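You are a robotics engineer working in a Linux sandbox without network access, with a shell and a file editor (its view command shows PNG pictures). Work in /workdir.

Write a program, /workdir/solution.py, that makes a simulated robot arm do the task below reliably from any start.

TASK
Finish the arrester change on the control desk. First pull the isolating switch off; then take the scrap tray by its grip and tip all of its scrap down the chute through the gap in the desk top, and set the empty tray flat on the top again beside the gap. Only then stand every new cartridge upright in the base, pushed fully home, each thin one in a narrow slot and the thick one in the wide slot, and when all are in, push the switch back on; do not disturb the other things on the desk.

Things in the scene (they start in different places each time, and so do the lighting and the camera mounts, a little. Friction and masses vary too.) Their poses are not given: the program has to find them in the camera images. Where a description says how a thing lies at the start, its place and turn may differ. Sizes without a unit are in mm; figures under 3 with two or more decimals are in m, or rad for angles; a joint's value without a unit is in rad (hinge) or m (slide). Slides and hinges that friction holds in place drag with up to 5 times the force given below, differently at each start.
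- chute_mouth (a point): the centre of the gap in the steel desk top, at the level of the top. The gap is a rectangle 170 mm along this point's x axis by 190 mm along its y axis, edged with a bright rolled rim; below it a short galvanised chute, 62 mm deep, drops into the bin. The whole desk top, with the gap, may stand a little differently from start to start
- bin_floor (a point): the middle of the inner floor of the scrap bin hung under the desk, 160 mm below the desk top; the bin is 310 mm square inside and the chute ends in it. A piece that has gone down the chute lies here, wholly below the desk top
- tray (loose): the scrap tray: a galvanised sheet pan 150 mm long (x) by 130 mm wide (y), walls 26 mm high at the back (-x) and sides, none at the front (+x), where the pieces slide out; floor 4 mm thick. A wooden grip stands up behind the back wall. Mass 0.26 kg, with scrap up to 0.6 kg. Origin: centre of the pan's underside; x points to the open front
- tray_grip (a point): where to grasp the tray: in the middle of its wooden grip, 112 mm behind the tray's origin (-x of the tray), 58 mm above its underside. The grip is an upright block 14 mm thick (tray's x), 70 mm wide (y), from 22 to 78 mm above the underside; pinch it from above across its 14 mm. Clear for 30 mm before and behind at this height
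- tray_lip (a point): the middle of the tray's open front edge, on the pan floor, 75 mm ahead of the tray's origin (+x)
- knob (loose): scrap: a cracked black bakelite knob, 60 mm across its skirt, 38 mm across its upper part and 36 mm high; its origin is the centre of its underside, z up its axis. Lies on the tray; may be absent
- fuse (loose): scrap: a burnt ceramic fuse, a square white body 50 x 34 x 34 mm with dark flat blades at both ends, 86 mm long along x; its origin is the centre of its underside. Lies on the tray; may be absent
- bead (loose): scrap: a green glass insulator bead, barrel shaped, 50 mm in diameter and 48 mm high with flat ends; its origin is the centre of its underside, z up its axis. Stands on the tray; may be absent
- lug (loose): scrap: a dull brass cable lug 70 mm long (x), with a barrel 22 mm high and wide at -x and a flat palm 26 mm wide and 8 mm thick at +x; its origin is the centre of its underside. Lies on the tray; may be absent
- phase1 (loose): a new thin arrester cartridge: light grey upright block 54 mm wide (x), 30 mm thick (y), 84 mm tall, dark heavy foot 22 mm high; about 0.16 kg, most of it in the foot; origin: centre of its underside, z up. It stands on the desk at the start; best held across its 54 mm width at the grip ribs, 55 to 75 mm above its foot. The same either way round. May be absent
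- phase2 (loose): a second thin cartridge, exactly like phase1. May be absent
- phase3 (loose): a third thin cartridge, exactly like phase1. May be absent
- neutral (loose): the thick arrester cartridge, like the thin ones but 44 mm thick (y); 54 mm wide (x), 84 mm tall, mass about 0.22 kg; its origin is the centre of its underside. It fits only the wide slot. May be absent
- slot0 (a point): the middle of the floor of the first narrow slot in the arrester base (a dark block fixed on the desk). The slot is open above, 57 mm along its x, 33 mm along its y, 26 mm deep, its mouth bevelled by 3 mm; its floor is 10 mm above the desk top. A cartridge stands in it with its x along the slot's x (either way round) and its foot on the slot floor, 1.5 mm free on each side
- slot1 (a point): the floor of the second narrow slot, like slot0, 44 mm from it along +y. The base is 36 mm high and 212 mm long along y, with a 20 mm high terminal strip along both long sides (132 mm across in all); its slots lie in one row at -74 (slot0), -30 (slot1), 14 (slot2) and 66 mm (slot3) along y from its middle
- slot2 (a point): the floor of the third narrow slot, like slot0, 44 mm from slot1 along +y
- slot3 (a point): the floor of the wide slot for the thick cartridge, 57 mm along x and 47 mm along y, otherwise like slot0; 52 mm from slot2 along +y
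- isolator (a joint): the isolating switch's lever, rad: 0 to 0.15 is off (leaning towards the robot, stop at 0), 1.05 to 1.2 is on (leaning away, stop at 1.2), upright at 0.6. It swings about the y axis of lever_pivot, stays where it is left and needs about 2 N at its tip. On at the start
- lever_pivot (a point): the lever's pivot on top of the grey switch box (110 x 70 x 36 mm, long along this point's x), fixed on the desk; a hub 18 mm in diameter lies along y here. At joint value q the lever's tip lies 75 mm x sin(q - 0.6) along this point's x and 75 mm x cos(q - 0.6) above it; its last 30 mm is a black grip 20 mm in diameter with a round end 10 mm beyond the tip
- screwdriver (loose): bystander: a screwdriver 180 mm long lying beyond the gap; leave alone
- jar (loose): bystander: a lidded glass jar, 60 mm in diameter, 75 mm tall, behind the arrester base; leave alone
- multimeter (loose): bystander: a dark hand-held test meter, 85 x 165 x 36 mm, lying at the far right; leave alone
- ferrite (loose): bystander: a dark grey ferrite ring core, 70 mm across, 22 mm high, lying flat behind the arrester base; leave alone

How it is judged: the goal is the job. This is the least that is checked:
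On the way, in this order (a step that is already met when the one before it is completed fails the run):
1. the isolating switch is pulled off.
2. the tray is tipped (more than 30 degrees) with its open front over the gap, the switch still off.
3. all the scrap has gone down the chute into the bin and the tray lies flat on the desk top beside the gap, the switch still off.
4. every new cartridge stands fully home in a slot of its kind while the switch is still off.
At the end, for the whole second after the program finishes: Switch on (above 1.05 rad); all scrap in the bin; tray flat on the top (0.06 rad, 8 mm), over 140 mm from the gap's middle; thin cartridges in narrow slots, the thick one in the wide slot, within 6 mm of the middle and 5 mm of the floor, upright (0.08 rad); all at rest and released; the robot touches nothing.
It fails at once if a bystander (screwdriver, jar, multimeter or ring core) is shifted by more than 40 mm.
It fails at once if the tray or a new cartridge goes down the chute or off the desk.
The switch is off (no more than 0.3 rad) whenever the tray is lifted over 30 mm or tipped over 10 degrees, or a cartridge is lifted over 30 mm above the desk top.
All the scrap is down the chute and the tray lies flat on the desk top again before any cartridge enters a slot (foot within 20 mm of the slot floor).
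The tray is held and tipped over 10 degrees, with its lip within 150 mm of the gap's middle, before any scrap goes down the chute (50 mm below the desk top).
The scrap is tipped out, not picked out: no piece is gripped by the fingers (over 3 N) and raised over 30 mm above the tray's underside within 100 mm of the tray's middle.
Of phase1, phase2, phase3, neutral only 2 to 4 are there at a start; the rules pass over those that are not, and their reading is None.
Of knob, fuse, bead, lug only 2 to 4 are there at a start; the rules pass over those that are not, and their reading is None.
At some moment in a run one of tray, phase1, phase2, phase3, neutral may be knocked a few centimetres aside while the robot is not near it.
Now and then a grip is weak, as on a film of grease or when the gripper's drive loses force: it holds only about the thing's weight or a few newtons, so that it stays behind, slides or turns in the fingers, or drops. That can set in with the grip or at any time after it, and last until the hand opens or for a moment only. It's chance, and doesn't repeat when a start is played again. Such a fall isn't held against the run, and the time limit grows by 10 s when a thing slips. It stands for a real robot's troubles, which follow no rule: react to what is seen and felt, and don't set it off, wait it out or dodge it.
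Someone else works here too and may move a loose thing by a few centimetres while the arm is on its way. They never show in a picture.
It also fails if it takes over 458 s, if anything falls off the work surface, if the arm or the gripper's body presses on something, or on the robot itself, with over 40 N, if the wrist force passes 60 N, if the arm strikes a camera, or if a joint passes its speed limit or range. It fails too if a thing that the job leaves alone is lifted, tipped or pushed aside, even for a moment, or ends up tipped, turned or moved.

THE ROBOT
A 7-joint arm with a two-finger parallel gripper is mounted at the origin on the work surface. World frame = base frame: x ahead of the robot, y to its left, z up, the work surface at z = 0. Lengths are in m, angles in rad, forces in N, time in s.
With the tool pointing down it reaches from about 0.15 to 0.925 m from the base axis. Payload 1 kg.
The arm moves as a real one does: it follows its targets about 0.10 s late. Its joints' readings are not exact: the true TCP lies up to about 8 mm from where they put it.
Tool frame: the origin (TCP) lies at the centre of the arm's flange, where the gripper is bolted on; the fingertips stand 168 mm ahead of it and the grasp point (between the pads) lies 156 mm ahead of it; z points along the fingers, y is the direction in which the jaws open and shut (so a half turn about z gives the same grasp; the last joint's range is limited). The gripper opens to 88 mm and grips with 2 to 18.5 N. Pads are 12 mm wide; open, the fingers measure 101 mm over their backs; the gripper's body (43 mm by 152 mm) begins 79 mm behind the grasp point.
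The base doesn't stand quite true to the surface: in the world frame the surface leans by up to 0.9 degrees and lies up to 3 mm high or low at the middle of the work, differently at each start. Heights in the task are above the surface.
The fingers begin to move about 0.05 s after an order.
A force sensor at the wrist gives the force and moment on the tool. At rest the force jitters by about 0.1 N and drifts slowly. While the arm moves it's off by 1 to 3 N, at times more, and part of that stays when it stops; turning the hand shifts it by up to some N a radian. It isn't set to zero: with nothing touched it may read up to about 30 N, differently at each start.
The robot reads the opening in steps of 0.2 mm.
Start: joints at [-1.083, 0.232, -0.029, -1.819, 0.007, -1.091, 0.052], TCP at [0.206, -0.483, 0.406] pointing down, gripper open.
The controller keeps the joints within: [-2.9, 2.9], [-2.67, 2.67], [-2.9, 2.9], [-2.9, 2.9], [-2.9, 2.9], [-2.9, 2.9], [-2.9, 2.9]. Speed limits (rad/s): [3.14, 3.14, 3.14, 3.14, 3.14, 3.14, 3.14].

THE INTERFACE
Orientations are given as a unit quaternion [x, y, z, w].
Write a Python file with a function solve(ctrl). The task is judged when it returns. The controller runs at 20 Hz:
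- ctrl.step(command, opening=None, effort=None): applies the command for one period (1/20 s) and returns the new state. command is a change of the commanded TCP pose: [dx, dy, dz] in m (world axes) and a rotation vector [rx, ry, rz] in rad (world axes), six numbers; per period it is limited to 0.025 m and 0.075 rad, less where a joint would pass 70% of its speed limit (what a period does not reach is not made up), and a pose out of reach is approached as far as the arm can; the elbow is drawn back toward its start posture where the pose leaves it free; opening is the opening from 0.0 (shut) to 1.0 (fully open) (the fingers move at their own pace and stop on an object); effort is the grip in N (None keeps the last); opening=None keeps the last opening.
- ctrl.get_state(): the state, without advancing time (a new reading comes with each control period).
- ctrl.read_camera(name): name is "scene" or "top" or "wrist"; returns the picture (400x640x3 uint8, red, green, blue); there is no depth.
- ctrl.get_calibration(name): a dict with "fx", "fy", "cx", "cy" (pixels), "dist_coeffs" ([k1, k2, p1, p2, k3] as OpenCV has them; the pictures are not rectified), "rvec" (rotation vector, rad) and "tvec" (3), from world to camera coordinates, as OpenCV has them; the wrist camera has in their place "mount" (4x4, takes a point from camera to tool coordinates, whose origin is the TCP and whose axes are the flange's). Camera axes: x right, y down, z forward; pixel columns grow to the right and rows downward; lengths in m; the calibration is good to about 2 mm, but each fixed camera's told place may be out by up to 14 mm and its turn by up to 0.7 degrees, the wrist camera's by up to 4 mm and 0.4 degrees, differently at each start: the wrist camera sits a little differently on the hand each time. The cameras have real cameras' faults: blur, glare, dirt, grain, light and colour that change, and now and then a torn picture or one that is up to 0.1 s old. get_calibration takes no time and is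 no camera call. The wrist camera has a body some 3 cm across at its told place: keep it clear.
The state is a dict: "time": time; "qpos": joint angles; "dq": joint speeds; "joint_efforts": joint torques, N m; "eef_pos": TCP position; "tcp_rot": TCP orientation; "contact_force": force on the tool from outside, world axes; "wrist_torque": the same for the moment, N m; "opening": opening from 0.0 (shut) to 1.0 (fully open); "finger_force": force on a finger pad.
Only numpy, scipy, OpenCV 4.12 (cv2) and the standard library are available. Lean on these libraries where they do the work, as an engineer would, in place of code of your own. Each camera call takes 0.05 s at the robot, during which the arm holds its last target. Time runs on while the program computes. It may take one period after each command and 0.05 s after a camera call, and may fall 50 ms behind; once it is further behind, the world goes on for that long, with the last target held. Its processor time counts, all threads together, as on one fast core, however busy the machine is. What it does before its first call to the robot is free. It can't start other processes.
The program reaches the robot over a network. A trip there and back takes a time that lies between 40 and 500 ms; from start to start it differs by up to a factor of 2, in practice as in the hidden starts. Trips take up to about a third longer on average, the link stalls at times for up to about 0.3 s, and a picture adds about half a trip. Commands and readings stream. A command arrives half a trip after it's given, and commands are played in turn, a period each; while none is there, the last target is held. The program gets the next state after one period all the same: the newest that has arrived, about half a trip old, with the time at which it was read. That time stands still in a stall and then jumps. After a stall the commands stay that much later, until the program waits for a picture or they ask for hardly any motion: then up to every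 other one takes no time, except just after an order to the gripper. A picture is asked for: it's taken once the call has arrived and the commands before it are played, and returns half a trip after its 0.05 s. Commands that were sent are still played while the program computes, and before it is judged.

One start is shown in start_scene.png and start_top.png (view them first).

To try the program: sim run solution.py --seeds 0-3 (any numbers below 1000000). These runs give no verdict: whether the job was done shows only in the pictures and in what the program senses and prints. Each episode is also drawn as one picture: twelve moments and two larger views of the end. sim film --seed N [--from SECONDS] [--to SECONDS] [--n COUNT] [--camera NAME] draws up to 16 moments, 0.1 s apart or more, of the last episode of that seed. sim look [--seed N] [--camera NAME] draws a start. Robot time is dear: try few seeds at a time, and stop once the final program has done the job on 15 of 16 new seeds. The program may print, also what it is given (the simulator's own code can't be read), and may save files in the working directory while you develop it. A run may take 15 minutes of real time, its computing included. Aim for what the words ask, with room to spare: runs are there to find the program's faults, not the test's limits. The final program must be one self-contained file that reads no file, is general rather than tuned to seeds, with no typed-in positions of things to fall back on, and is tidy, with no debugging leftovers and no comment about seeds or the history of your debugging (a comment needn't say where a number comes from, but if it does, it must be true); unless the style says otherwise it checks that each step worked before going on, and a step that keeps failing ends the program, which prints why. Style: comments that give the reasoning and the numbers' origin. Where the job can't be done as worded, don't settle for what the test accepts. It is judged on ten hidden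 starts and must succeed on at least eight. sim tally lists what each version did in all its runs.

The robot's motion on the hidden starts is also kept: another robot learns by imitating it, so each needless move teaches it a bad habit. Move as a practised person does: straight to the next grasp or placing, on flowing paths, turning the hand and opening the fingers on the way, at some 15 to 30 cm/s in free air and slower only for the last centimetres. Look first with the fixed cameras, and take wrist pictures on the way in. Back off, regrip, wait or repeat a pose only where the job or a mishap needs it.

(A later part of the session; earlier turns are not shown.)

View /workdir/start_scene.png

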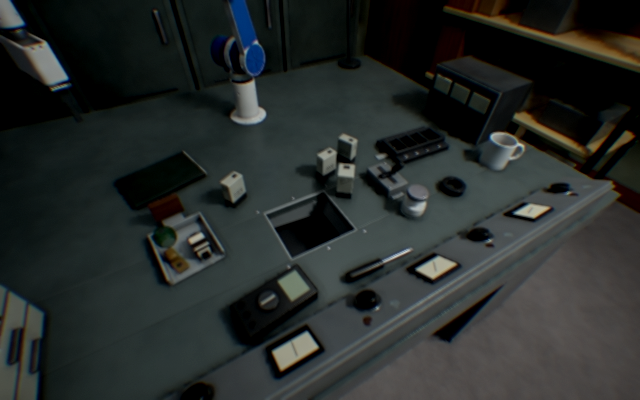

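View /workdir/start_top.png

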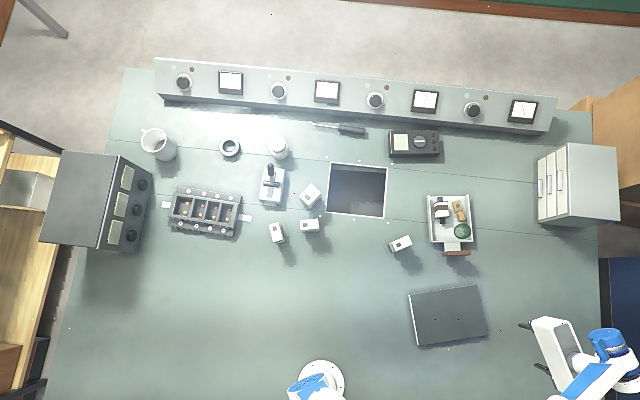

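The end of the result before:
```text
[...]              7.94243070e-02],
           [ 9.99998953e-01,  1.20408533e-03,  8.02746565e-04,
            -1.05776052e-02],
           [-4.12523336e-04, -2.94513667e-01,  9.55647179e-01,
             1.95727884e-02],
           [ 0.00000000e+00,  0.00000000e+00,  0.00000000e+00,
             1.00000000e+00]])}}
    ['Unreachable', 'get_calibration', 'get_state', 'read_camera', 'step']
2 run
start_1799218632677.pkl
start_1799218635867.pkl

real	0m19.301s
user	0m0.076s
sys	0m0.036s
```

```bash
cd /workdir; mv data/start_1799218632677.pkl data/s0.pkl; mv data/start_1799218635867.pkl data/s1.pkl; cat > dev/grab.py <<'E'
import numpy as np, pickle, os, time
def solve(ctrl):
    s=ctrl.get_state()
    d={'state':s,'cal':{n:ctrl.get_calibration(n) for n in ('scene','top','wrist')},'img':{}}
    for n in ('top','top','scene'):
        d['img'].setdefault(n,[]).append(ctrl.read_camera(n))
    key='%d'%(time.time()*1e6)
    pickle.dump(d,open('/workdir/data/start_%s.pkl'%key,'wb'))
    print('KEY',key, ctrl.get_state()['time'])
E
time sim run dev/grab.py --seeds 2-25 > dev/grab.log; python3 - <<'E'
import re,os
t=open('/workdir/dev/grab.log').read()
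for s,k,tt in re.findall(r'seed (\d+):.*?KEY (\d+) ([\d.]+)',t,re.S):
    os.rename(f'/workdir/data/start_{k}.pkl',f'/workdir/data/s{s}.pkl'); print(s,tt,end='; ')
E
```

```text
2 0.9917; 3 1.75; 4 1.4167; 5 1.425; 6 1.5583; 7 1.1583; 8 1.4417; 9 1.025; 10 1.125; 11 1.0667; 12 1.675; 13 1.6167; 14 1.35; 15 1.5083; 16 1.075; 17 1.0333; 18 1.3917; 19 1.525; 20 1.5; 21 1.3167; 22 1.4583; 23 1.0333; 24 1.0917; 25 1.2333; 

real	1m37.641s
user	0m0.090s
sys	0m0.013s
```

```bash
cd /workdir; cat > dev/util.py <<'E'
import numpy as np, cv2, pickle
def load(s): return pickle.load(open(f'/workdir/data/s{s}.pkl','rb'))
def K(c): return np.array([[c['fx'],0,c['cx']],[0,c['fy'],c['cy']],[0,0,1.]])
def ortho(img,c,z=0,res=0.002,xr=(0.15,0.85),yr=(-0.65,0.65)):
    xs=np.arange(xr[1],xr[0],-res); ys=np.arange(yr[1],yr[0],-res)
    X,Y=np.meshgrid(xs,ys,indexing='ij')
    P=np.stack([X,Y,np.full_like(X,z)],-1).reshape(-1,3)
    uv=cv2.projectPoints(P,c['rvec'],c['tvec'],K(c),c['dist_coeffs'])[0].reshape(X.shape+(2,)).astype(np.float32)
    return cv2.remap(img,uv,None,cv2.INTER_CUBIC)
def save(n,im): cv2.imwrite('/workdir/pics/'+n+'.png',im[...,::-1] if im.ndim==3 else im)
def tile(ims,n):
    ims=list(ims)
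    while len(ims)%n: ims.append(np.zeros_like(ims[0]))
    return np.vstack([np.hstack(ims[i:i+n]) for i in range(0,len(ims),n)])
E
python3 - <<'E'
import sys; sys.path.insert(0,'/workdir/dev')
from util import *
ims=[]
for s in range(26):
    d=load(s); c=d['cal']['top']
    R=cv2.Rodrigues(c['rvec'])[0]; 
    c2=d['cal']['scene'];R2=cv2.Rodrigues(c2['rvec'])[0]
    if s<8: print(-R.T@c['tvec'], -R2.T@c2['tvec'])
    o=ortho(d['img']['top'][0],c); cv2.putText(o,str(s),(5,20),0,0.7,(255,0,0),2); ims.append(o)
save('o1',tile(ims[:12],3)); save('o2',tile(ims[12:24],3))
E
```

View /workdir/pics/o1.png

View /workdir/pics/o2.png

```text
[0.33835461 0.0084924  1.11008403] [ 1.05176289 -0.30815034  0.61190804]
[0.32462612 0.03227677 1.12491577] [ 1.06483605 -0.32164547  0.55988565]
[0.32611352 0.03266196 1.13536523] [ 1.0667844  -0.2965533   0.58741077]
[0.32434533 0.02329145 1.13005213] [ 1.06133415 -0.30662293  0.59572715]
[0.32327814 0.02006556 1.12710527] [ 1.07216352 -0.27981812  0.5975224 ]
[0.32508024 0.0262564  1.11137482] [ 1.06190929 -0.31780589  0.58927852]
[0.36040538 0.01365503 1.12467195] [ 1.06158362 -0.30366242  0.59964724]
[0.29766366 0.00419999 1.1077477 ] [ 1.03970025 -0.32053655  0.5687527 ]
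```

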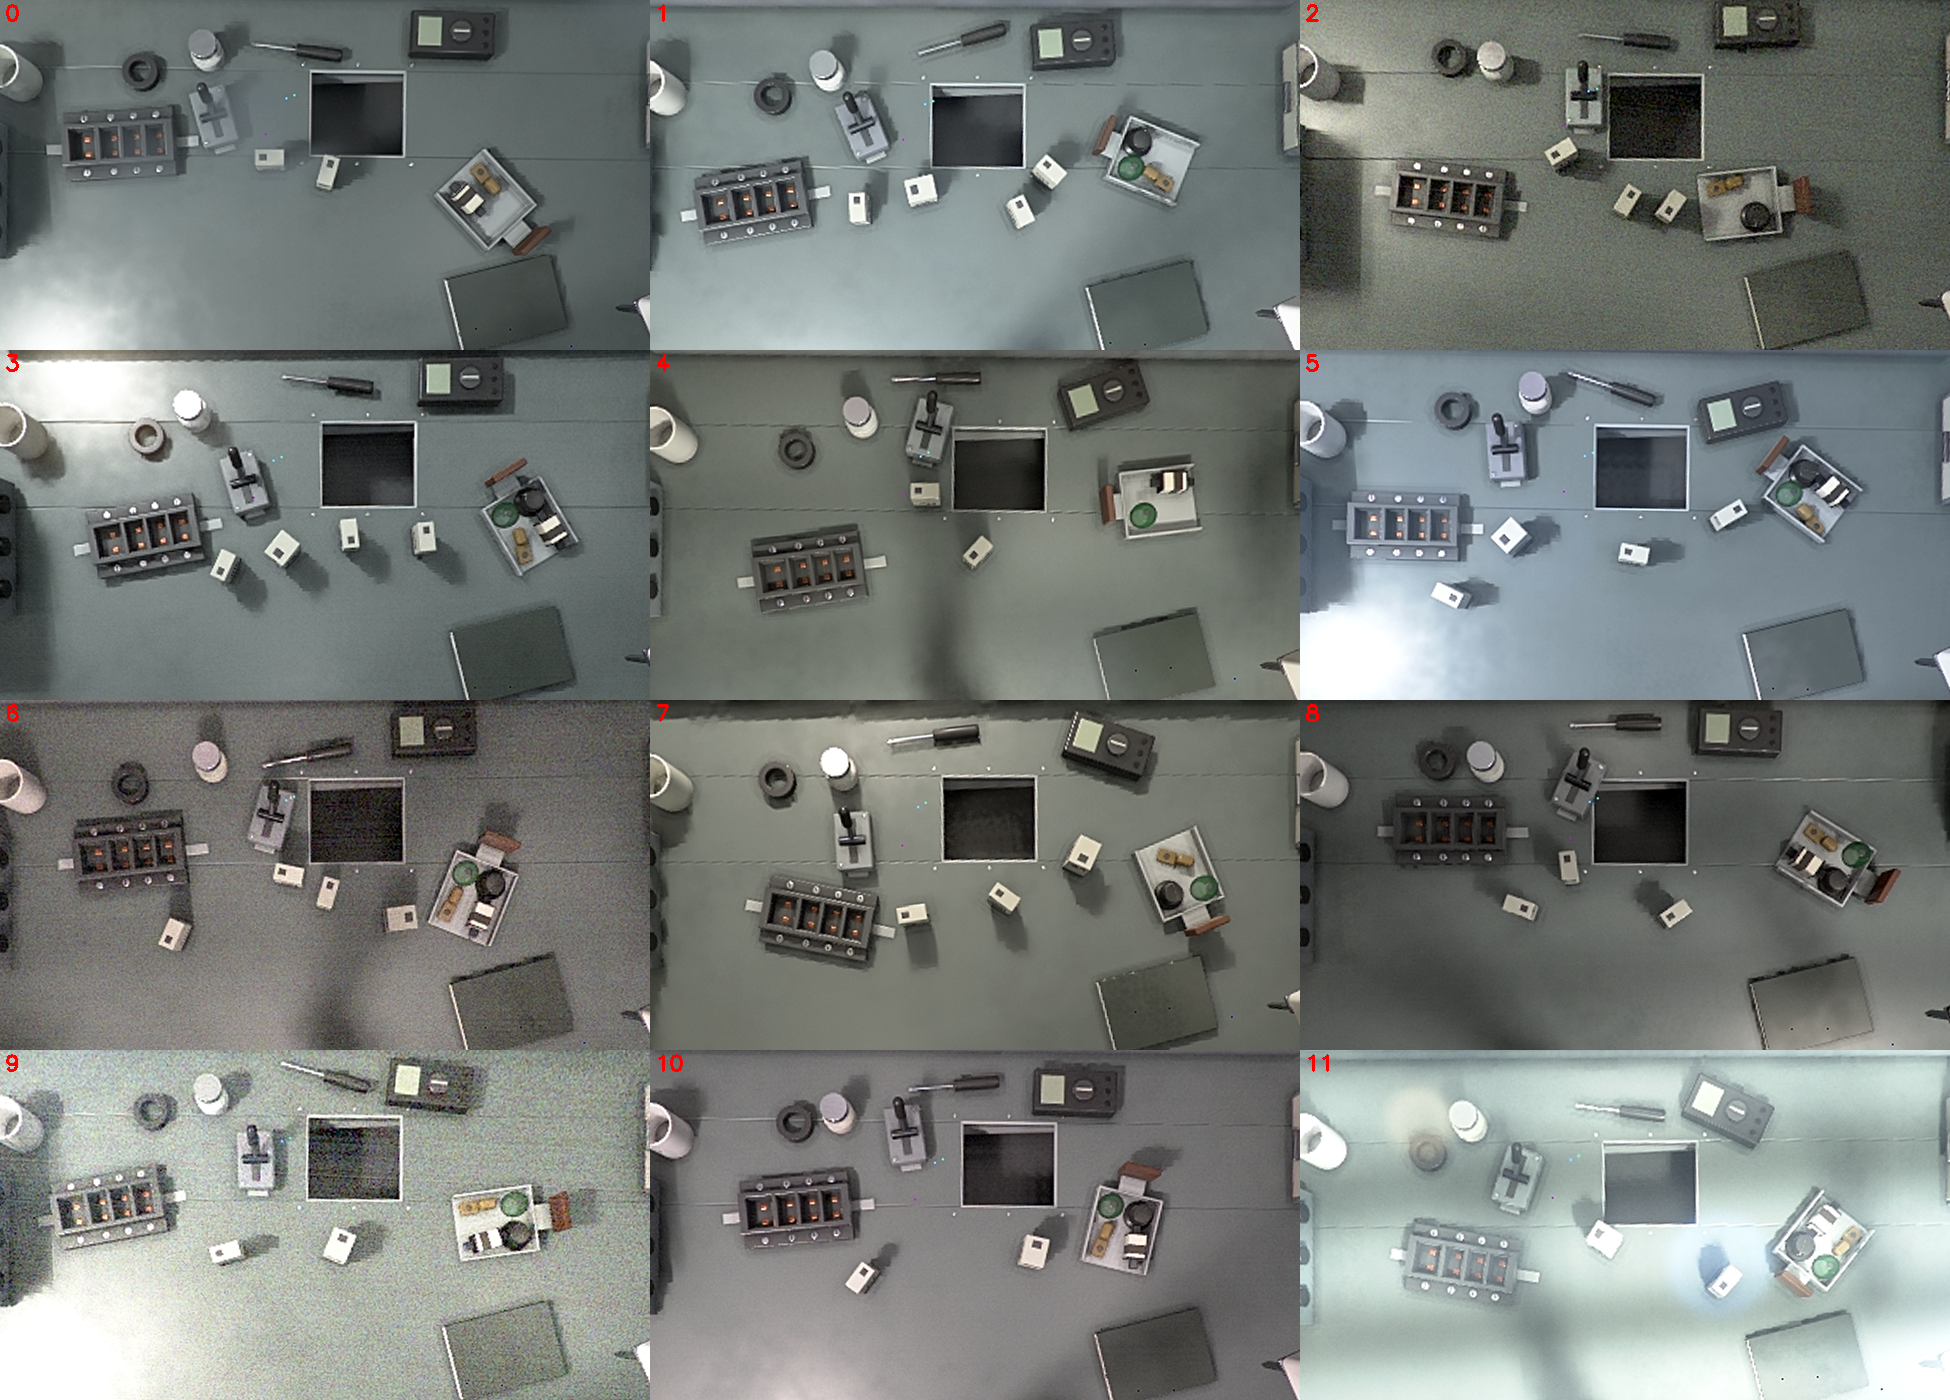

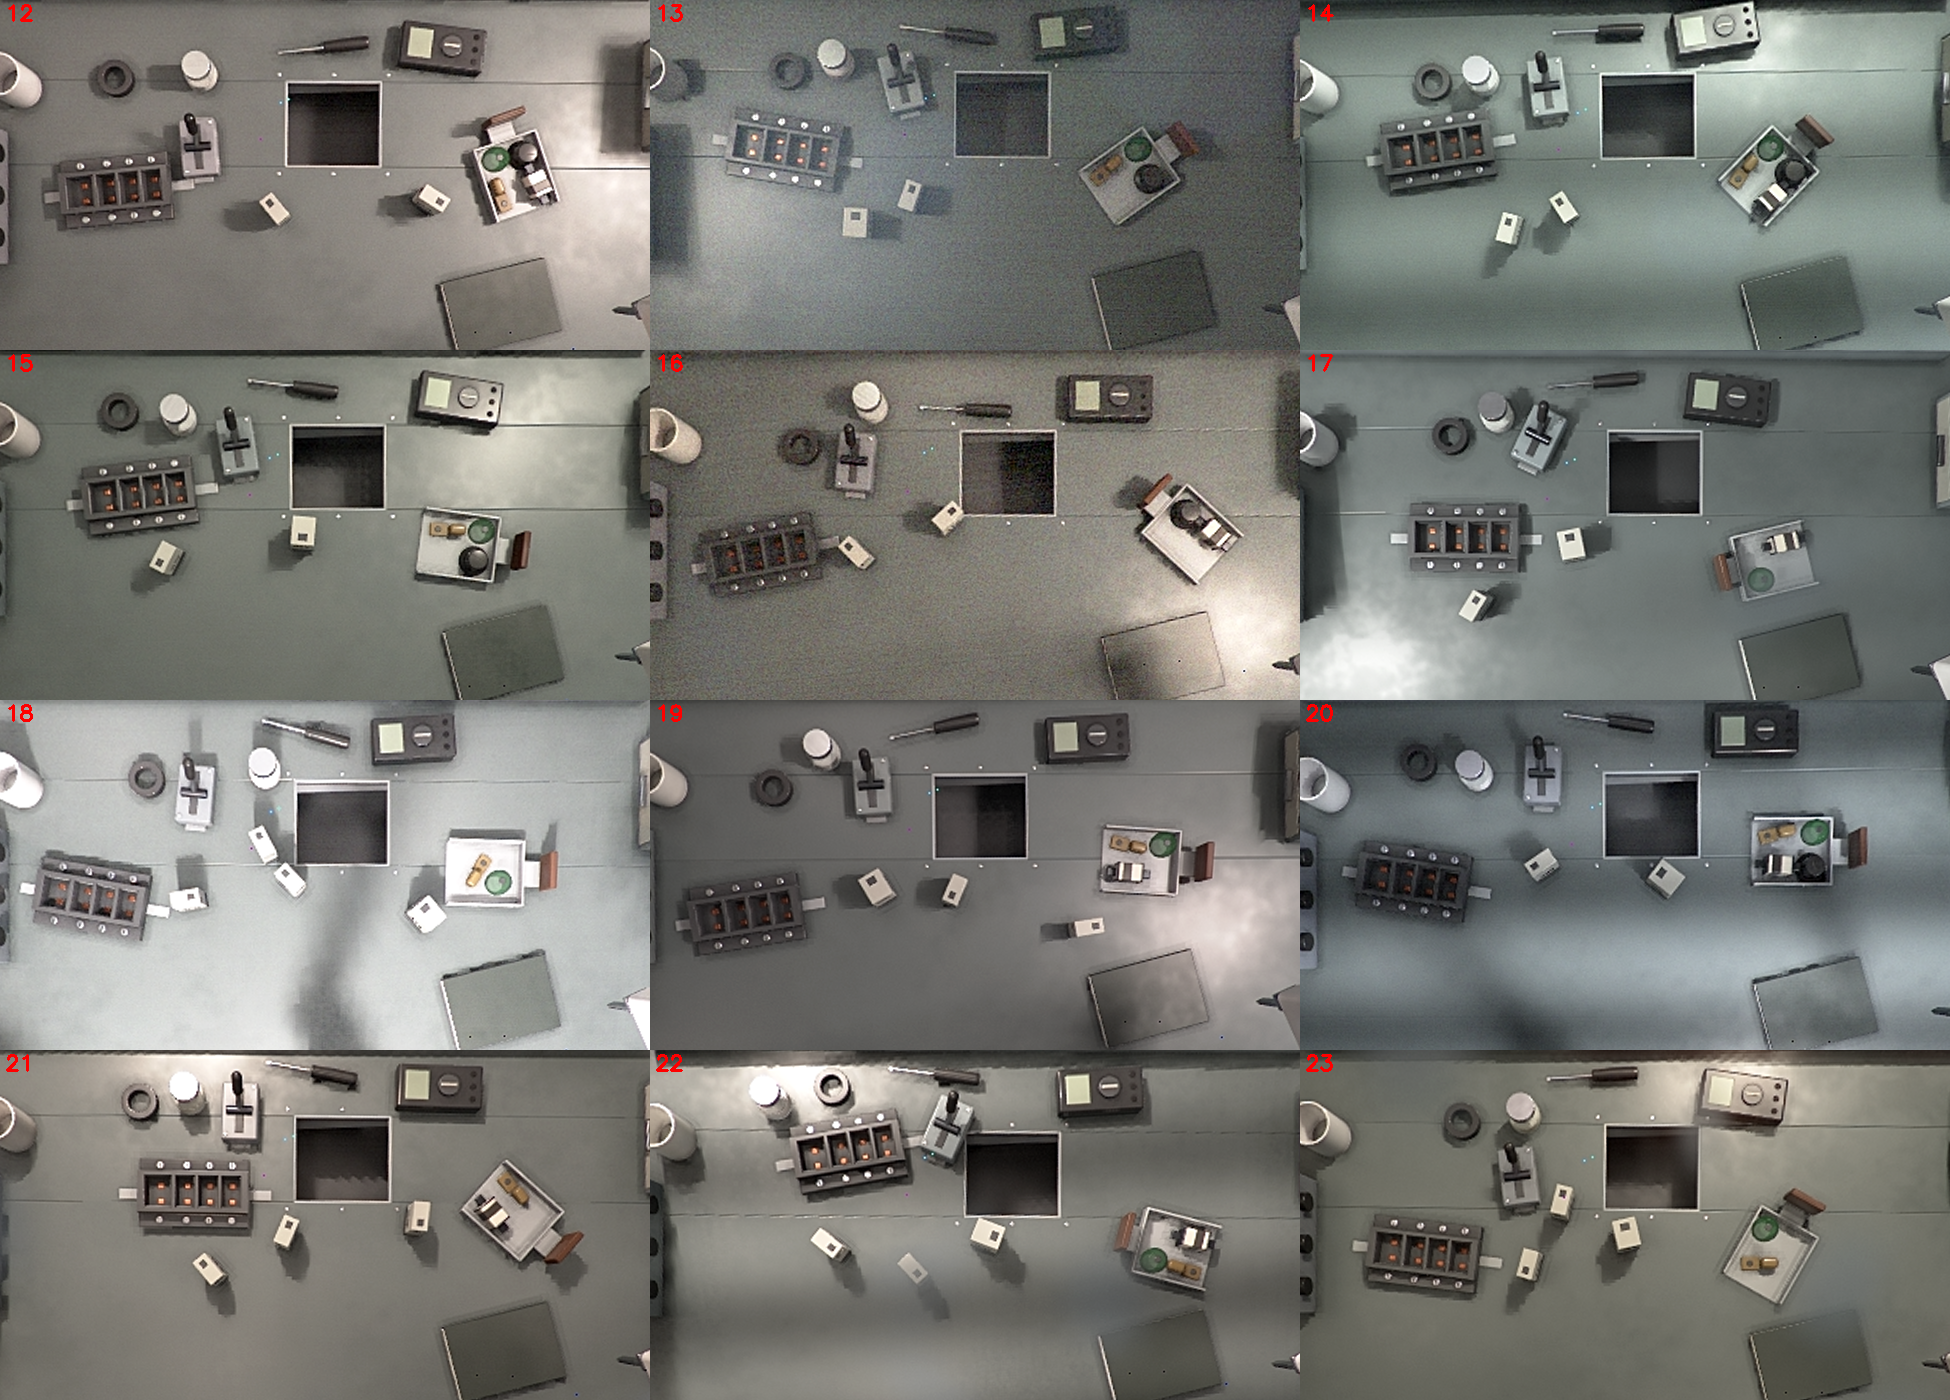

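```bash
cd /workdir; cat > dev/survey.py <<'E'
import numpy as np, pickle
from scipy.spatial.transform import Rotation as Ro
def down(yaw): return Ro.from_euler('z',yaw)*Ro.from_euler('x',np.pi)
def solve(ctrl):
    s=ctrl.get_state(); log=[]; pics=[]
    cal={n:ctrl.get_calibration(n) for n in ('scene','top','wrist')}
    P=[s['eef_pos'].copy(),Ro.from_quat(s['tcp_rot'])]
    def step(p,R,o=None):
        st=ctrl.step(np.r_[p-P[0],(R*P[1].inv()).as_rotvec()],o); P[0]=p;P[1]=R
        log.append((p,R.as_quat(),o,st)); return st
    def go(p,R,o=None,hold=4):
        p=np.array(p);p0,R0=P; rv=(R*R0.inv()).as_rotvec()
        n=int(max(np.linalg.norm(p-p0)/0.2,np.linalg.norm(rv)/0.7,0.6)*20*1.2)
        for i in range(1,n+1):
            u=0.5-0.5*np.cos(np.pi*i/n); step(p0+u*(p-p0),Ro.from_rotvec(u*rv)*R0,o)
        for i in range(hold): step(p,R,o)
    def pic(name,cam='wrist'):
        im=ctrl.read_camera(cam); st=ctrl.get_state(); pics.append((name,cam,im,st))
        print(name,st['time'],np.round((st['eef_pos']-P[0])*1e3,1),np.round(st['qpos'],2),np.round(st['contact_force'],1))
    pic('top','top'); pic('start')
    go([0.47,-0.40,0.40],down(0)); pic('tray_hi')
    go([0.53,-0.36,0.30],down(0.45),0.5); pic('tray_lo')
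    go([0.45,-0.40,0.30],down(-1.2),0.2); pic('tray_lo2')
    go([0.58,-0.08,0.38],down(0),0.0); pic('gap')
    go([0.45,-0.05,0.33],down(0),1.0); pic('cart')
    go([0.44,0.09,0.28],down(-0.6)); pic('cart_lo')
    go([0.55,0.16,0.32],down(0)); pic('switch')
    go([0.55,0.16,0.32],down(1.57)); pic('switch2')
    go([0.46,0.35,0.32],down(1.8)); pic('base')
    go([0.46,0.35,0.25],down(1.8)); pic('base_lo'); pic('top2','top'); pic('scene2','scene')
    go([0.46,0.30,0.33],Ro.from_euler('x',0.6)*down(0.3)); pic('base_tilt')
    go([0.40,0.10,0.33],Ro.from_euler('y',-0.6)*down(0.0)); pic('cart_tilt')
    go([0.55,-0.15,0.33],Ro.from_euler('y',0.6)*down(-0.8)); pic('tilt3')
    pickle.dump(dict(log=log,pics=pics,cal=cal),open('/workdir/data/survey.pkl','wb'))
E
time sim run dev/survey.py --seeds 3; ls pics
```

```text
seed 3: ran (37.49 s)
  peaks (forces smoothed over 0.04 s; joint_speed as a share of its limit): {'wrist_N': 0.97, 'joint_speed': 0.57}; upsets: ['phase1 was moved 25 mm at 13.6 s']
  printed:
    top 0.4583 [ 0. -0. -0.] [-1.08  0.23 -0.03 -1.82  0.01 -1.09  0.05] [2.6 0.2 0.4]
    start 1.0333 [-0.  0.  0.] [-1.08  0.23 -0.03 -1.82  0.01 -1.09  0.05] [2.7 0.  0.2]
    tray_hi 3.95 [-0.  -0.1  0.8] [-0.81  0.37  0.2  -1.64 -0.08 -1.14 -0.59] [ 2.2  0.2 -0. ]
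    tray_lo 5.625 [-0.3 -0.   0.8] [-0.71  0.5   0.23 -1.68 -0.13 -0.97 -0.89] [ 2.4 -0.2  0. ]
    tray_lo2 9.2833 [-0.1 -0.3  0.8] [-0.57  0.49 -0.15 -1.72  0.08 -0.93  0.45] [ 2.6 -0.1  0. ]
    gap 12.35 [-0.  -0.2  0.8] [-0.21  0.34  0.16 -1.74 -0.06 -1.07 -0.03] [2.3 0.1 0. ]
    cart 14.1583 [-0.2 -0.2  0.9] [-0.11  0.18  0.07 -2.08 -0.02 -0.88 -0.02] [2.2 0.2 0.3]
    cart_lo 16.1833 [ 0.4 -0.4  1.1] [ 0.24  0.25  0.03 -2.13 -0.01 -0.76  0.88] [ 2.5 -0.4  0.1]
    switch 18.15 [-0.1 -0.2  0.7] [ 0.23  0.38  0.13 -1.83 -0.06 -0.94  0.39] [ 2.3 -0.3  0.3]
    switch2 21.7583 [-0.2 -0.1  0.8] [ 0.16  0.37  0.22 -1.84 -0.1  -0.94 -1.14] [ 2.1 -0.5  0.1]
    base 23.8917 [ 0.2 -0.5  0.8] [ 0.54  0.38  0.21 -1.83 -0.1  -0.94 -1.01] [ 2.2 -0.1  0.2]
    base_lo 25.3917 [-0.5 -0.6  0.5] [ 0.6   0.48  0.14 -1.87 -0.09 -0.8  -1.02] [ 2.2 -0.3  0.2]
    top2 26.2167 [-0.  -0.1  0.7] [ 0.6   0.48  0.14 -1.87 -0.09 -0.8  -1.02] [ 2.2 -0.4  0. ]
    scene2 26.8167 [-0.  -0.1  0.7] [ 0.6   0.48  0.14 -1.87 -0.09 -0.8  -1.02] [ 2.2 -0.3  0. ]
    base_tilt 30.4417 [ 0.1 -0.3  0.7] [ 0.44  0.31  0.09 -1.91  0.75 -0.75 -0.3 ] [ 2.4 -0.3  0.3]
    cart_tilt 32.6917 [-0.3 -0.   0.7] [ 1.07  0.17 -0.72 -2.27 -0.52 -0.21  0.87] [ 2.4 -0.   0.2]
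    tilt3 36.0083 [ 0.4 -0.1  0.8] [ 0.01  0.57 -0.29 -1.62 -0.   -1.55  0.52] [2.7 0.2 0. ]
seed 3 drawn, picture: /workdir/pics/film_27_3.png
1 run
film_27_3.png
look_1.png
look_2.png
look_3.png
o1.png
o2.png

real	1m21.814s
user	0m0.074s
sys	0m0.037s
```

```bash
cd /workdir; python3 - <<'E'
import sys; sys.path.insert(0,'/workdir/dev')
from util import *
d=pickle.load(open('data/survey.pkl','rb'))
ims=[]
for n,c,im,st in d['pics']:
    im=im.copy(); cv2.putText(im,n,(5,20),0,0.7,(255,0,0),2); ims.append(im)
save('a',tile(ims[2:8],2)); save('b',tile(ims[8:],3))
E
```

View /workdir/pics/a.png

View /workdir/pics/b.png

View /workdir/pics/film_27_3.png

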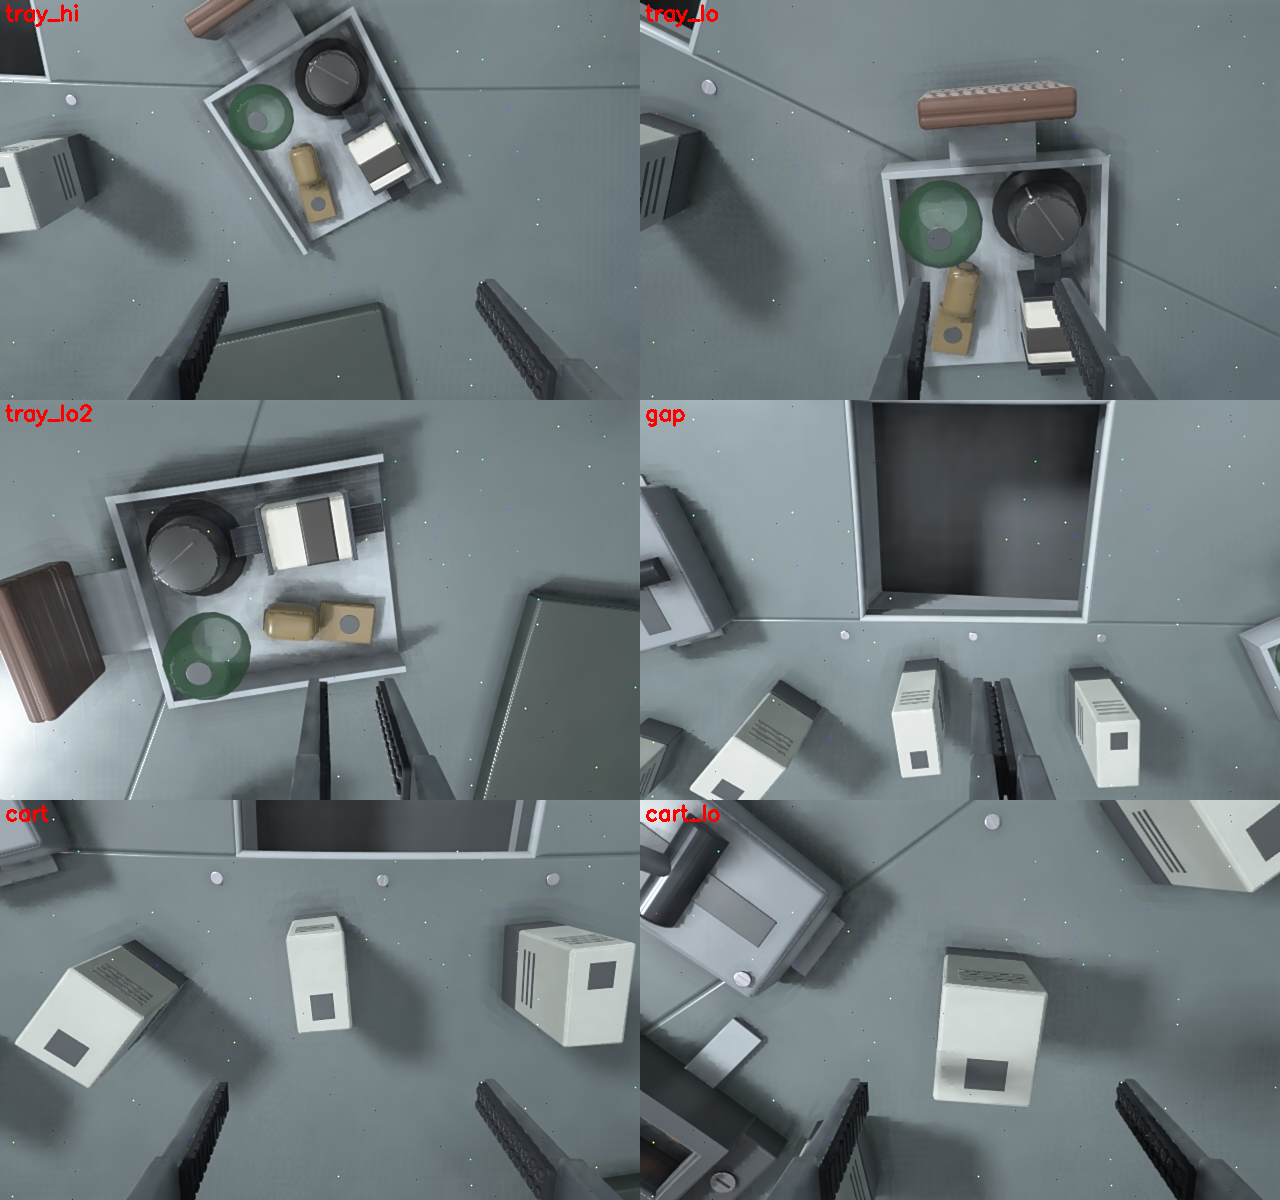

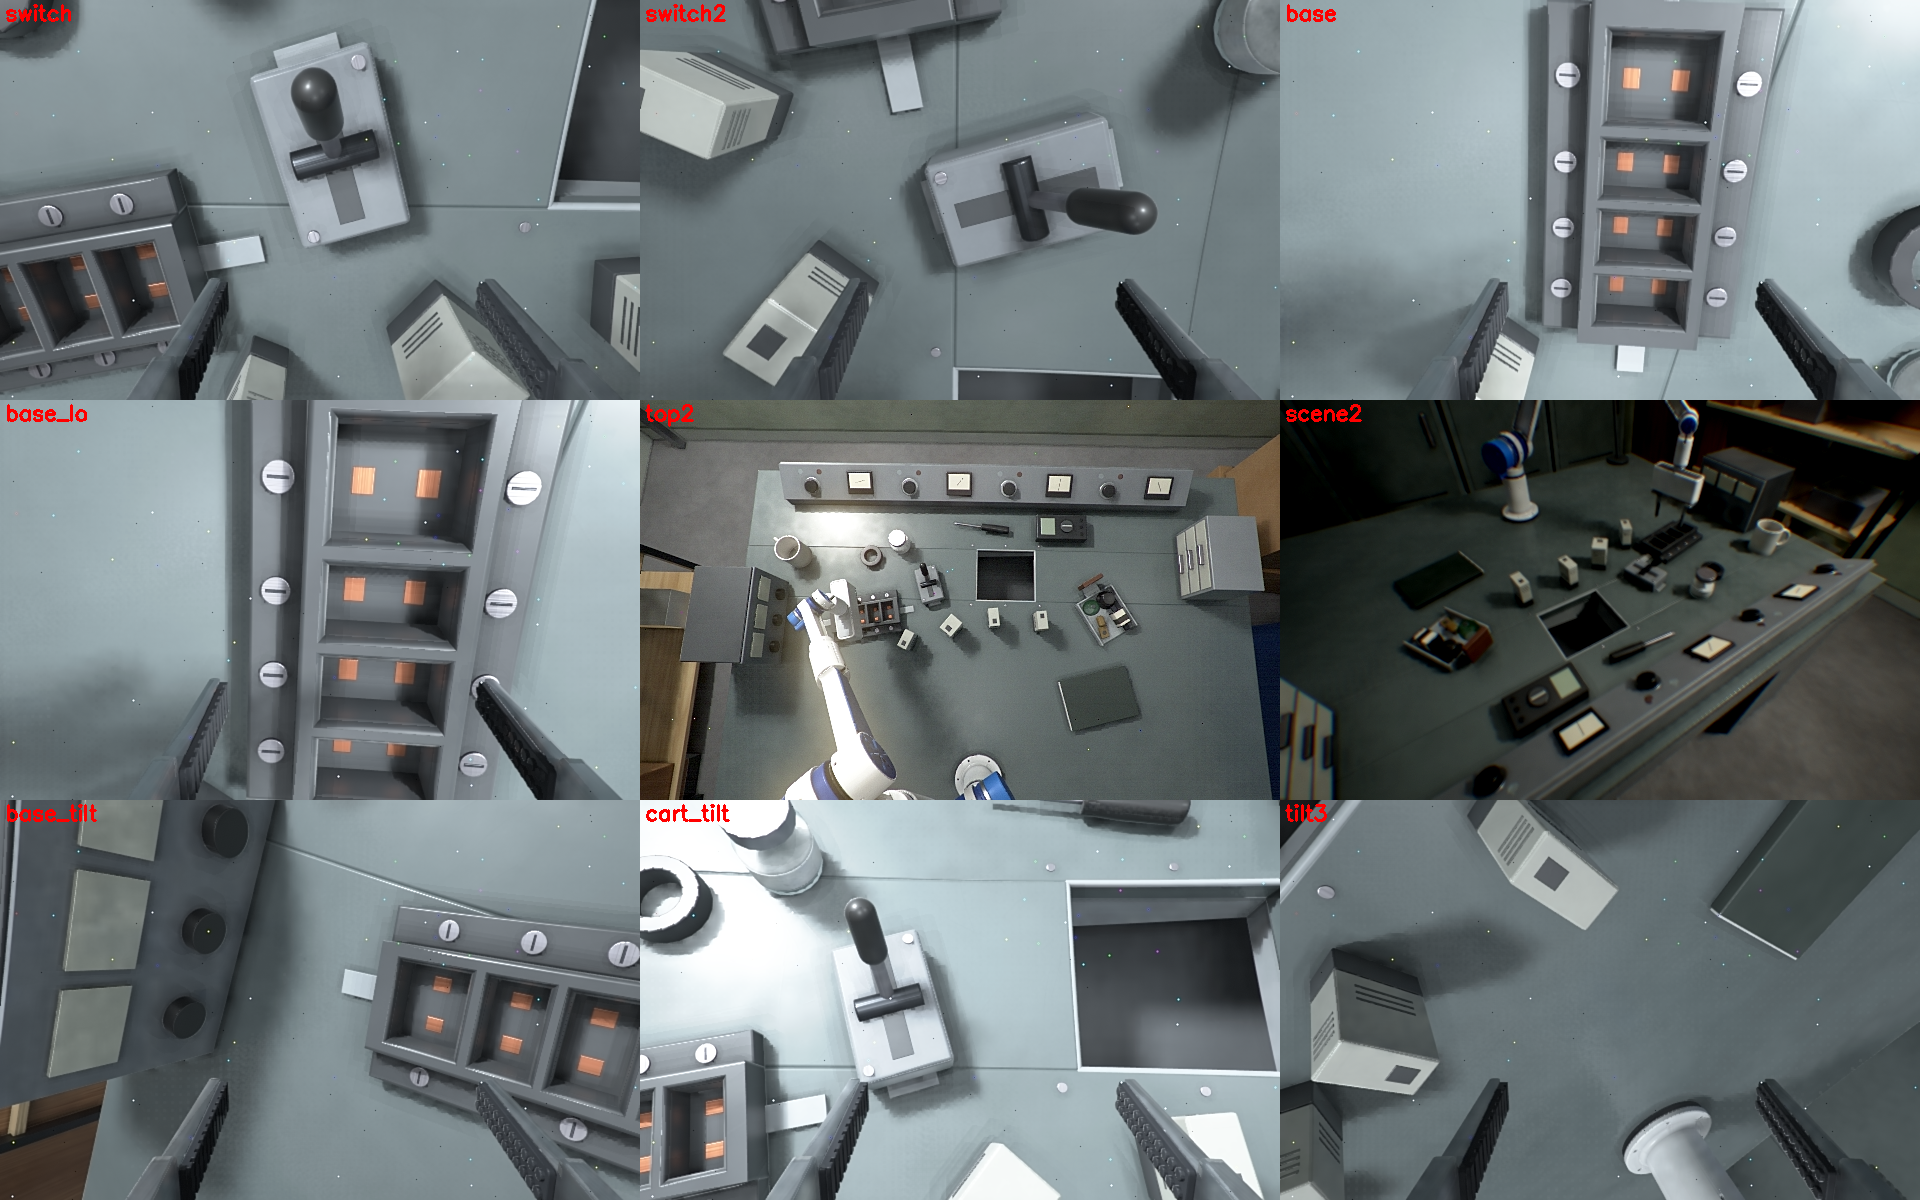

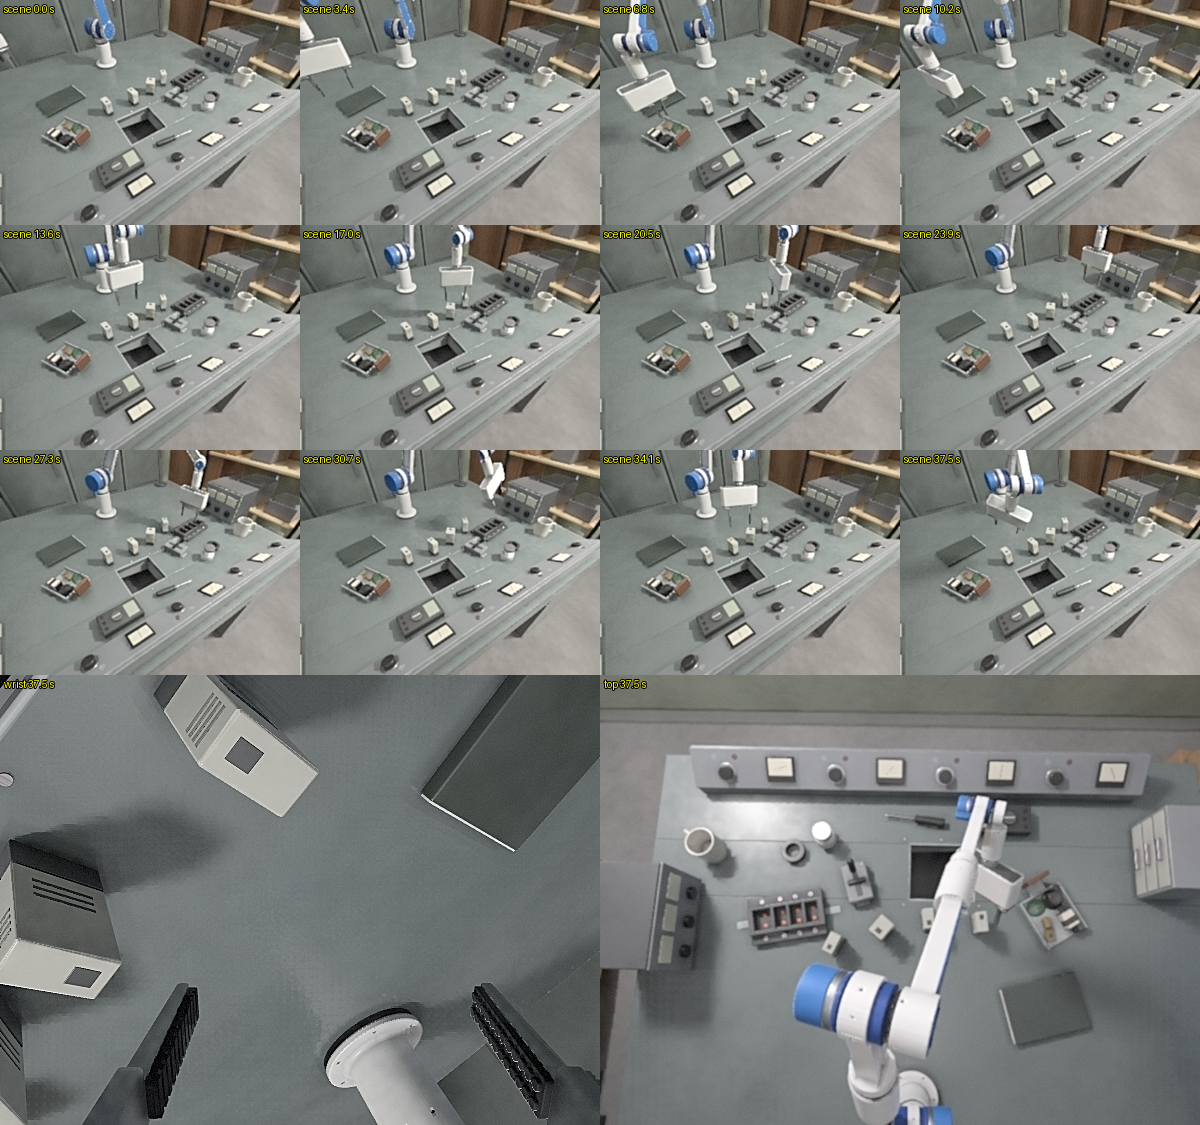

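```bash
cd /workdir; cat > dev/kin.py <<'E'
import numpy as np,pickle
from scipy.spatial.transform import Rotation as Ro
from scipy.optimize import least_squares
np.set_printoptions(precision=4,suppress=True,linewidth=160)
d=pickle.load(open('data/survey.pkl','rb'))
L=d['log']; Q=np.array([l[3]['qpos'] for l in L])[::3]; P=np.array([l[3]['eef_pos'] for l in L])[::3]; R=Ro.from_quat([l[3]['tcp_rot'] for l in L][::3])
def fk(ax,pt,Q,p0,R0):
    Rr=Ro.identity(len(Q)); t=np.zeros((len(Q),3))
    for i in range(7):
        Ri=Ro.from_rotvec(Q[:,i:i+1]*ax[i]); t=t+Rr.apply(pt[i]-Ri.apply(pt[i])); Rr=Rr*Ri
    return Rr.apply(p0)+t,Rr*R0
import itertools
best=[]
for sg in itertools.product([1,-1],repeat=6):
    ax=np.array([[0,0,1],[0,sg[0],0],[0,0,sg[1]],[0,sg[2],0],[0,0,sg[3]],[0,sg[4],0],[0,0,sg[5]]],float)
    _,Rr=fk(ax,np.zeros((7,3)),Q,np.zeros(3),Ro.identity()); E=Rr.inv()*R; m=E.mean(); best.append(((m.inv()*E).magnitude().mean(),sg,m.as_rotvec(),ax))
best.sort(key=lambda b:b[0]); print([b[:3] for b in best[:2]])
ax=best[0][3]; R0=Ro.from_rotvec(best[0][2])
def res(x): return np.r_[(fk(ax,x[:21].reshape(7,3),Q,x[21:],R0)[0]-P).ravel(),1e-4*x]
r=least_squares(res,np.zeros(24)); print(r.x.reshape(-1,3),np.abs(r.fun).max())
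T=np.array([l[3]['time'] for l in L]); print(np.diff(T)[:80])
C=np.array([l[0] for l in L]); A=np.array([l[3]['eef_pos'] for l in L])
for i in range(0,52): print(i,T[i],C[i],A[i],L[i][3]['contact_force'])
print([ (round(l[3]['time'],2),l[2],round(l[3]['opening'],3),round(l[3]['finger_force'],1)) for l in L[45:70]])
E
python3 dev/kin.py
```

```text
[(np.float64(2.1167640540797808e-16), (1, 1, -1, 1, -1, 1), array([0.    , 0.    , 3.1416])), (np.float64(0.27886773793955055), (1, 1, -1, -1, -1, 1), array([0.0015, 0.0279, 3.1367]))]
[[-0.     -0.      0.    ]
 [ 0.     -0.      0.2298]
 [-0.      0.0644 -0.    ]
 [ 0.      0.      0.7505]
 [-0.      0.0041 -0.    ]
 [-0.      0.      1.209 ]
 [-0.     -0.0311  0.    ]
 [-0.     -0.0311  1.3282]] 0.00013282397707031762
[0.0584 0.05   0.05   0.0583 0.05   0.05   0.     0.0417 0.05   0.0916 0.05   0.05   0.0834 0.05   0.0416 0.05   0.05   0.0584 0.05   0.0416 0.05   0.05
 0.0584 0.05   0.05   0.0333 0.05   0.05   0.0333 0.0417 0.05   0.0917 0.05   0.05   0.05   0.05   0.0416 0.05   0.05   0.0334 0.0333 0.05   0.05   0.775
 0.05   0.025  0.025  0.05   0.05   0.0417 0.05   0.05   0.1083 0.05   0.025  0.05   0.05   0.075  0.05   0.0667 0.05   0.05   0.75   0.05   0.05   0.1083
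 0.05   0.05   0.05   0.0417 0.05   0.05   0.025  0.05   0.05   0.0583 0.05   0.05   0.075  0.05  ]
0 1.0833 [ 0.2067 -0.4825  0.4053] [ 0.2063 -0.4826  0.4053] [2.5795 0.1142 0.2586]
1 1.1417 [ 0.2079 -0.4821  0.4052] [ 0.2063 -0.4826  0.4053] [ 2.6783 -0.0498  0.3909]
2 1.1917 [ 0.2099 -0.4815  0.4052] [ 0.2063 -0.4826  0.4053] [2.5525 0.2209 0.4876]
3 1.2417 [ 0.2128 -0.4806  0.4051] [ 0.2063 -0.4826  0.4053] [2.6451 0.0378 0.4554]
4 1.3 [ 0.2163 -0.4795  0.4051] [ 0.2063 -0.4826  0.4053] [ 2.4319 -0.0463  0.4371]
5 1.35 [ 0.2207 -0.4781  0.405 ] [ 0.2063 -0.4826  0.4053] [2.574  0.1716 0.2889]
6 1.4 [ 0.2257 -0.4765  0.4049] [ 0.2063 -0.4826  0.4053] [2.7204 0.0464 0.1454]
7 1.4 [ 0.2315 -0.4747  0.4048] [ 0.2063 -0.4826  0.4053] [2.7204 0.0464 0.1454]
8 1.4417 [ 0.2379 -0.4727  0.4046] [ 0.2063 -0.4826  0.4053] [ 2.5672 -0.0075  0.3806]
9 1.4917 [ 0.2449 -0.4705  0.4045] [ 0.2063 -0.4826  0.4053] [ 2.4644 -0.0777  0.2256]
10 1.5833 [ 0.2525 -0.4681  0.4043] [ 0.2063 -0.4826  0.4053] [2.3961 0.1346 0.3396]
11 1.6333 [ 0.2606 -0.4656  0.4042] [ 0.2063 -0.4826  0.4053] [ 2.3772 -0.0657  0.3128]
12 1.6833 [ 0.2693 -0.4629  0.404 ] [ 0.2068 -0.4824  0.4053] [2.8347 0.089  0.3854]
13 1.7667 [ 0.2783 -0.4601  0.4038] [ 0.2103 -0.4813  0.4052] [ 2.4804 -0.4476  0.7976]
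14 1.8167 [ 0.2877 -0.4571  0.4036] [ 0.2137 -0.4801  0.4052] [ 2.4861 -0.3338 -0.1151]
15 1.8583 [ 0.2974 -0.4541  0.4034] [ 0.2172 -0.4791  0.4053] [ 2.3846 -1.0158  0.2598]
16 1.9083 [ 0.3074 -0.4509  0.4033] [ 0.2221 -0.4775  0.4055] [ 2.5033 -0.7191 -0.5745]
17 1.9583 [ 0.3175 -0.4478  0.403 ] [ 0.2277 -0.4758  0.4058] [ 3.1975 -1.2216 -0.0453]
18 2.0167 [ 0.3278 -0.4445  0.4028] [ 0.2347 -0.4736  0.4059] [2.1098 0.7697 0.7585]
19 2.0667 [ 0.3381 -0.4413  0.4026] [ 0.241  -0.4717  0.4059] [ 1.1013 -0.4037  0.7232]
20 2.1083 [ 0.3485 -0.4381  0.4024] [ 0.2468 -0.4699  0.4057] [1.1616 0.3991 0.7181]
21 2.1583 [ 0.3588 -0.4348  0.4022] [ 0.2545 -0.4675  0.4055] [ 1.6679 -0.1822  0.0425]
22 2.2083 [ 0.3689 -0.4317  0.402 ] [ 0.2627 -0.4649  0.4053] [ 2.3585 -0.1978  0.0429]
23 2.2667 [ 0.3789 -0.4285  0.4018] [ 0.2729 -0.4617  0.4051] [3.5297 0.1669 0.1244]
24 2.3167 [ 0.3886 -0.4255  0.4016] [ 0.2821 -0.4588  0.4049] [ 3.3451 -0.5458 -0.2891]
25 2.3667 [ 0.398  -0.4226  0.4014] [ 0.2916 -0.4559  0.4047] [2.9688 0.8944 0.37  ]
26 2.4 [ 0.407  -0.4197  0.4013] [ 0.2981 -0.4538  0.4046] [ 2.1532 -0.6274  2.0691]
27 2.45 [ 0.4156 -0.417   0.4011] [ 0.3081 -0.4507  0.4044] [ 1.7035 -0.644   0.7705]
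28 2.5 [ 0.4238 -0.4145  0.4009] [ 0.3183 -0.4475  0.4042] [ 2.0487 -1.0315 -0.0019]
29 2.5333 [ 0.4314 -0.4121  0.4008] [ 0.3251 -0.4453  0.4041] [ 1.8682 -0.4775  1.0388]
30 2.575 [ 0.4384 -0.4099  0.4006] [ 0.3337 -0.4426  0.4039] [ 1.9448 -0.2633 -0.778 ]
31 2.625 [ 0.4448 -0.4079  0.4005] [ 0.3441 -0.4393  0.4037] [ 3.7971 -0.1402 -1.5554]
32 2.7167 [ 0.4506 -0.4061  0.4004] [ 0.3629 -0.4334  0.4033] [ 3.0359  0.3625 -0.432 ]
33 2.7667 [ 0.4556 -0.4045  0.4003] [ 0.373  -0.4302  0.4031] [ 2.5683 -0.5642 -0.3365]
34 2.8167 [ 0.46   -0.4031  0.4002] [ 0.3829 -0.4271  0.4029] [ 2.4005  0.3089 -0.0263]
35 2.8667 [ 0.4635 -0.402   0.4001] [ 0.3925 -0.4241  0.4027] [ 2.645  -0.4203 -0.4966]
36 2.9167 [ 0.4664 -0.4011  0.4001] [ 0.4017 -0.4211  0.4025] [ 1.841   0.2711 -0.8038]
37 2.9583 [ 0.4684 -0.4005  0.4   ] [ 0.4092 -0.4188  0.4024] [ 2.7169 -0.4603 -0.4913]
38 3.0083 [ 0.4696 -0.4001  0.4   ] [ 0.4177 -0.4161  0.4022] [ 1.6224 -0.2268 -0.0064]
39 3.0583 [ 0.47 -0.4   0.4 ] [ 0.4257 -0.4136  0.402 ] [ 1.4979 -0.8527 -0.0977]
40 3.0917 [ 0.47 -0.4   0.4 ] [ 0.4308 -0.412   0.4019] [ 0.0704 -0.4043 -0.2901]
41 3.125 [ 0.47 -0.4   0.4 ] [ 0.4356 -0.4104  0.4017] [ 0.812   0.713  -0.5362]
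42 3.175 [ 0.47 -0.4   0.4 ] [ 0.4423 -0.4083  0.4016] [ 1.9118  1.2359 -0.4891]
43 3.225 [ 0.47 -0.4   0.4 ] [ 0.4484 -0.4064  0.4015] [ 2.183  -0.8092  0.1547]
44 4.0 [ 0.4707 -0.3996  0.3989] [ 0.47   -0.4001  0.4008] [2.0844 0.2838 0.1357]
45 4.05 [ 0.4726 -0.3983  0.3957] [ 0.47   -0.4001  0.4008] [1.9177 0.1952 0.1469]
46 4.075 [ 0.4757 -0.3962  0.3905] [ 0.47   -0.4001  0.4008] [1.8472 0.2244 0.1081]
47 4.1 [ 0.4799 -0.3934  0.3835] [ 0.47   -0.4001  0.4008] [1.8988 0.316  0.1062]
48 4.15 [ 0.485 -0.39   0.375] [ 0.47   -0.4001  0.4008] [2.1774 0.1668 0.0291]
49 4.2 [ 0.4907 -0.3862  0.3655] [ 0.47   -0.4001  0.4008] [2.1776 0.088  0.1639]
50 4.2417 [ 0.4969 -0.3821  0.3552] [ 0.47   -0.4001  0.4008] [2.1306 0.3458 0.0141]
51 4.2917 [ 0.5031 -0.3779  0.3448] [ 0.47   -0.4001  0.4008] [2.2784 0.2123 0.0746]
[(4.05, 0.5, 1.0, 0.0), (4.08, 0.5, 1.0, 0.0), (4.1, 0.5, 1.0, 0.0), (4.15, 0.5, 1.0, 0.0), (4.2, 0.5, 1.0, 0.0), (4.24, 0.5, 1.0, 0.0), (4.29, 0.5, 1.0, 0.0), (4.34, 0.5, 1.0, 0.0), (4.45, 0.5, 0.941, 0.0), (4.5, 0.5, 0.852, 0.0), (4.53, 0.5, 0.803, 0.0), (4.58, 0.5, 0.702, 0.0), (4.62, 0.5, 0.596, 0.0), (4.7, 0.5, 0.52, 0.0), (4.75, 0.5, 0.507, 0.0), (4.82, 0.5, 0.502, 0.0), (4.87, 0.5, 0.5, 0.0), (4.92, 0.5, 0.5, 0.0), (5.67, 0.2, 0.5, 0.0), (5.72, 0.2, 0.5, 0.0), (5.77, 0.2, 0.5, 0.0), (5.88, 0.2, 0.5, 0.0), (5.92, 0.2, 0.5, 0.0), (5.97, 0.2, 0.5, 0.0), (6.03, 0.2, 0.5, 0.0)]
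```

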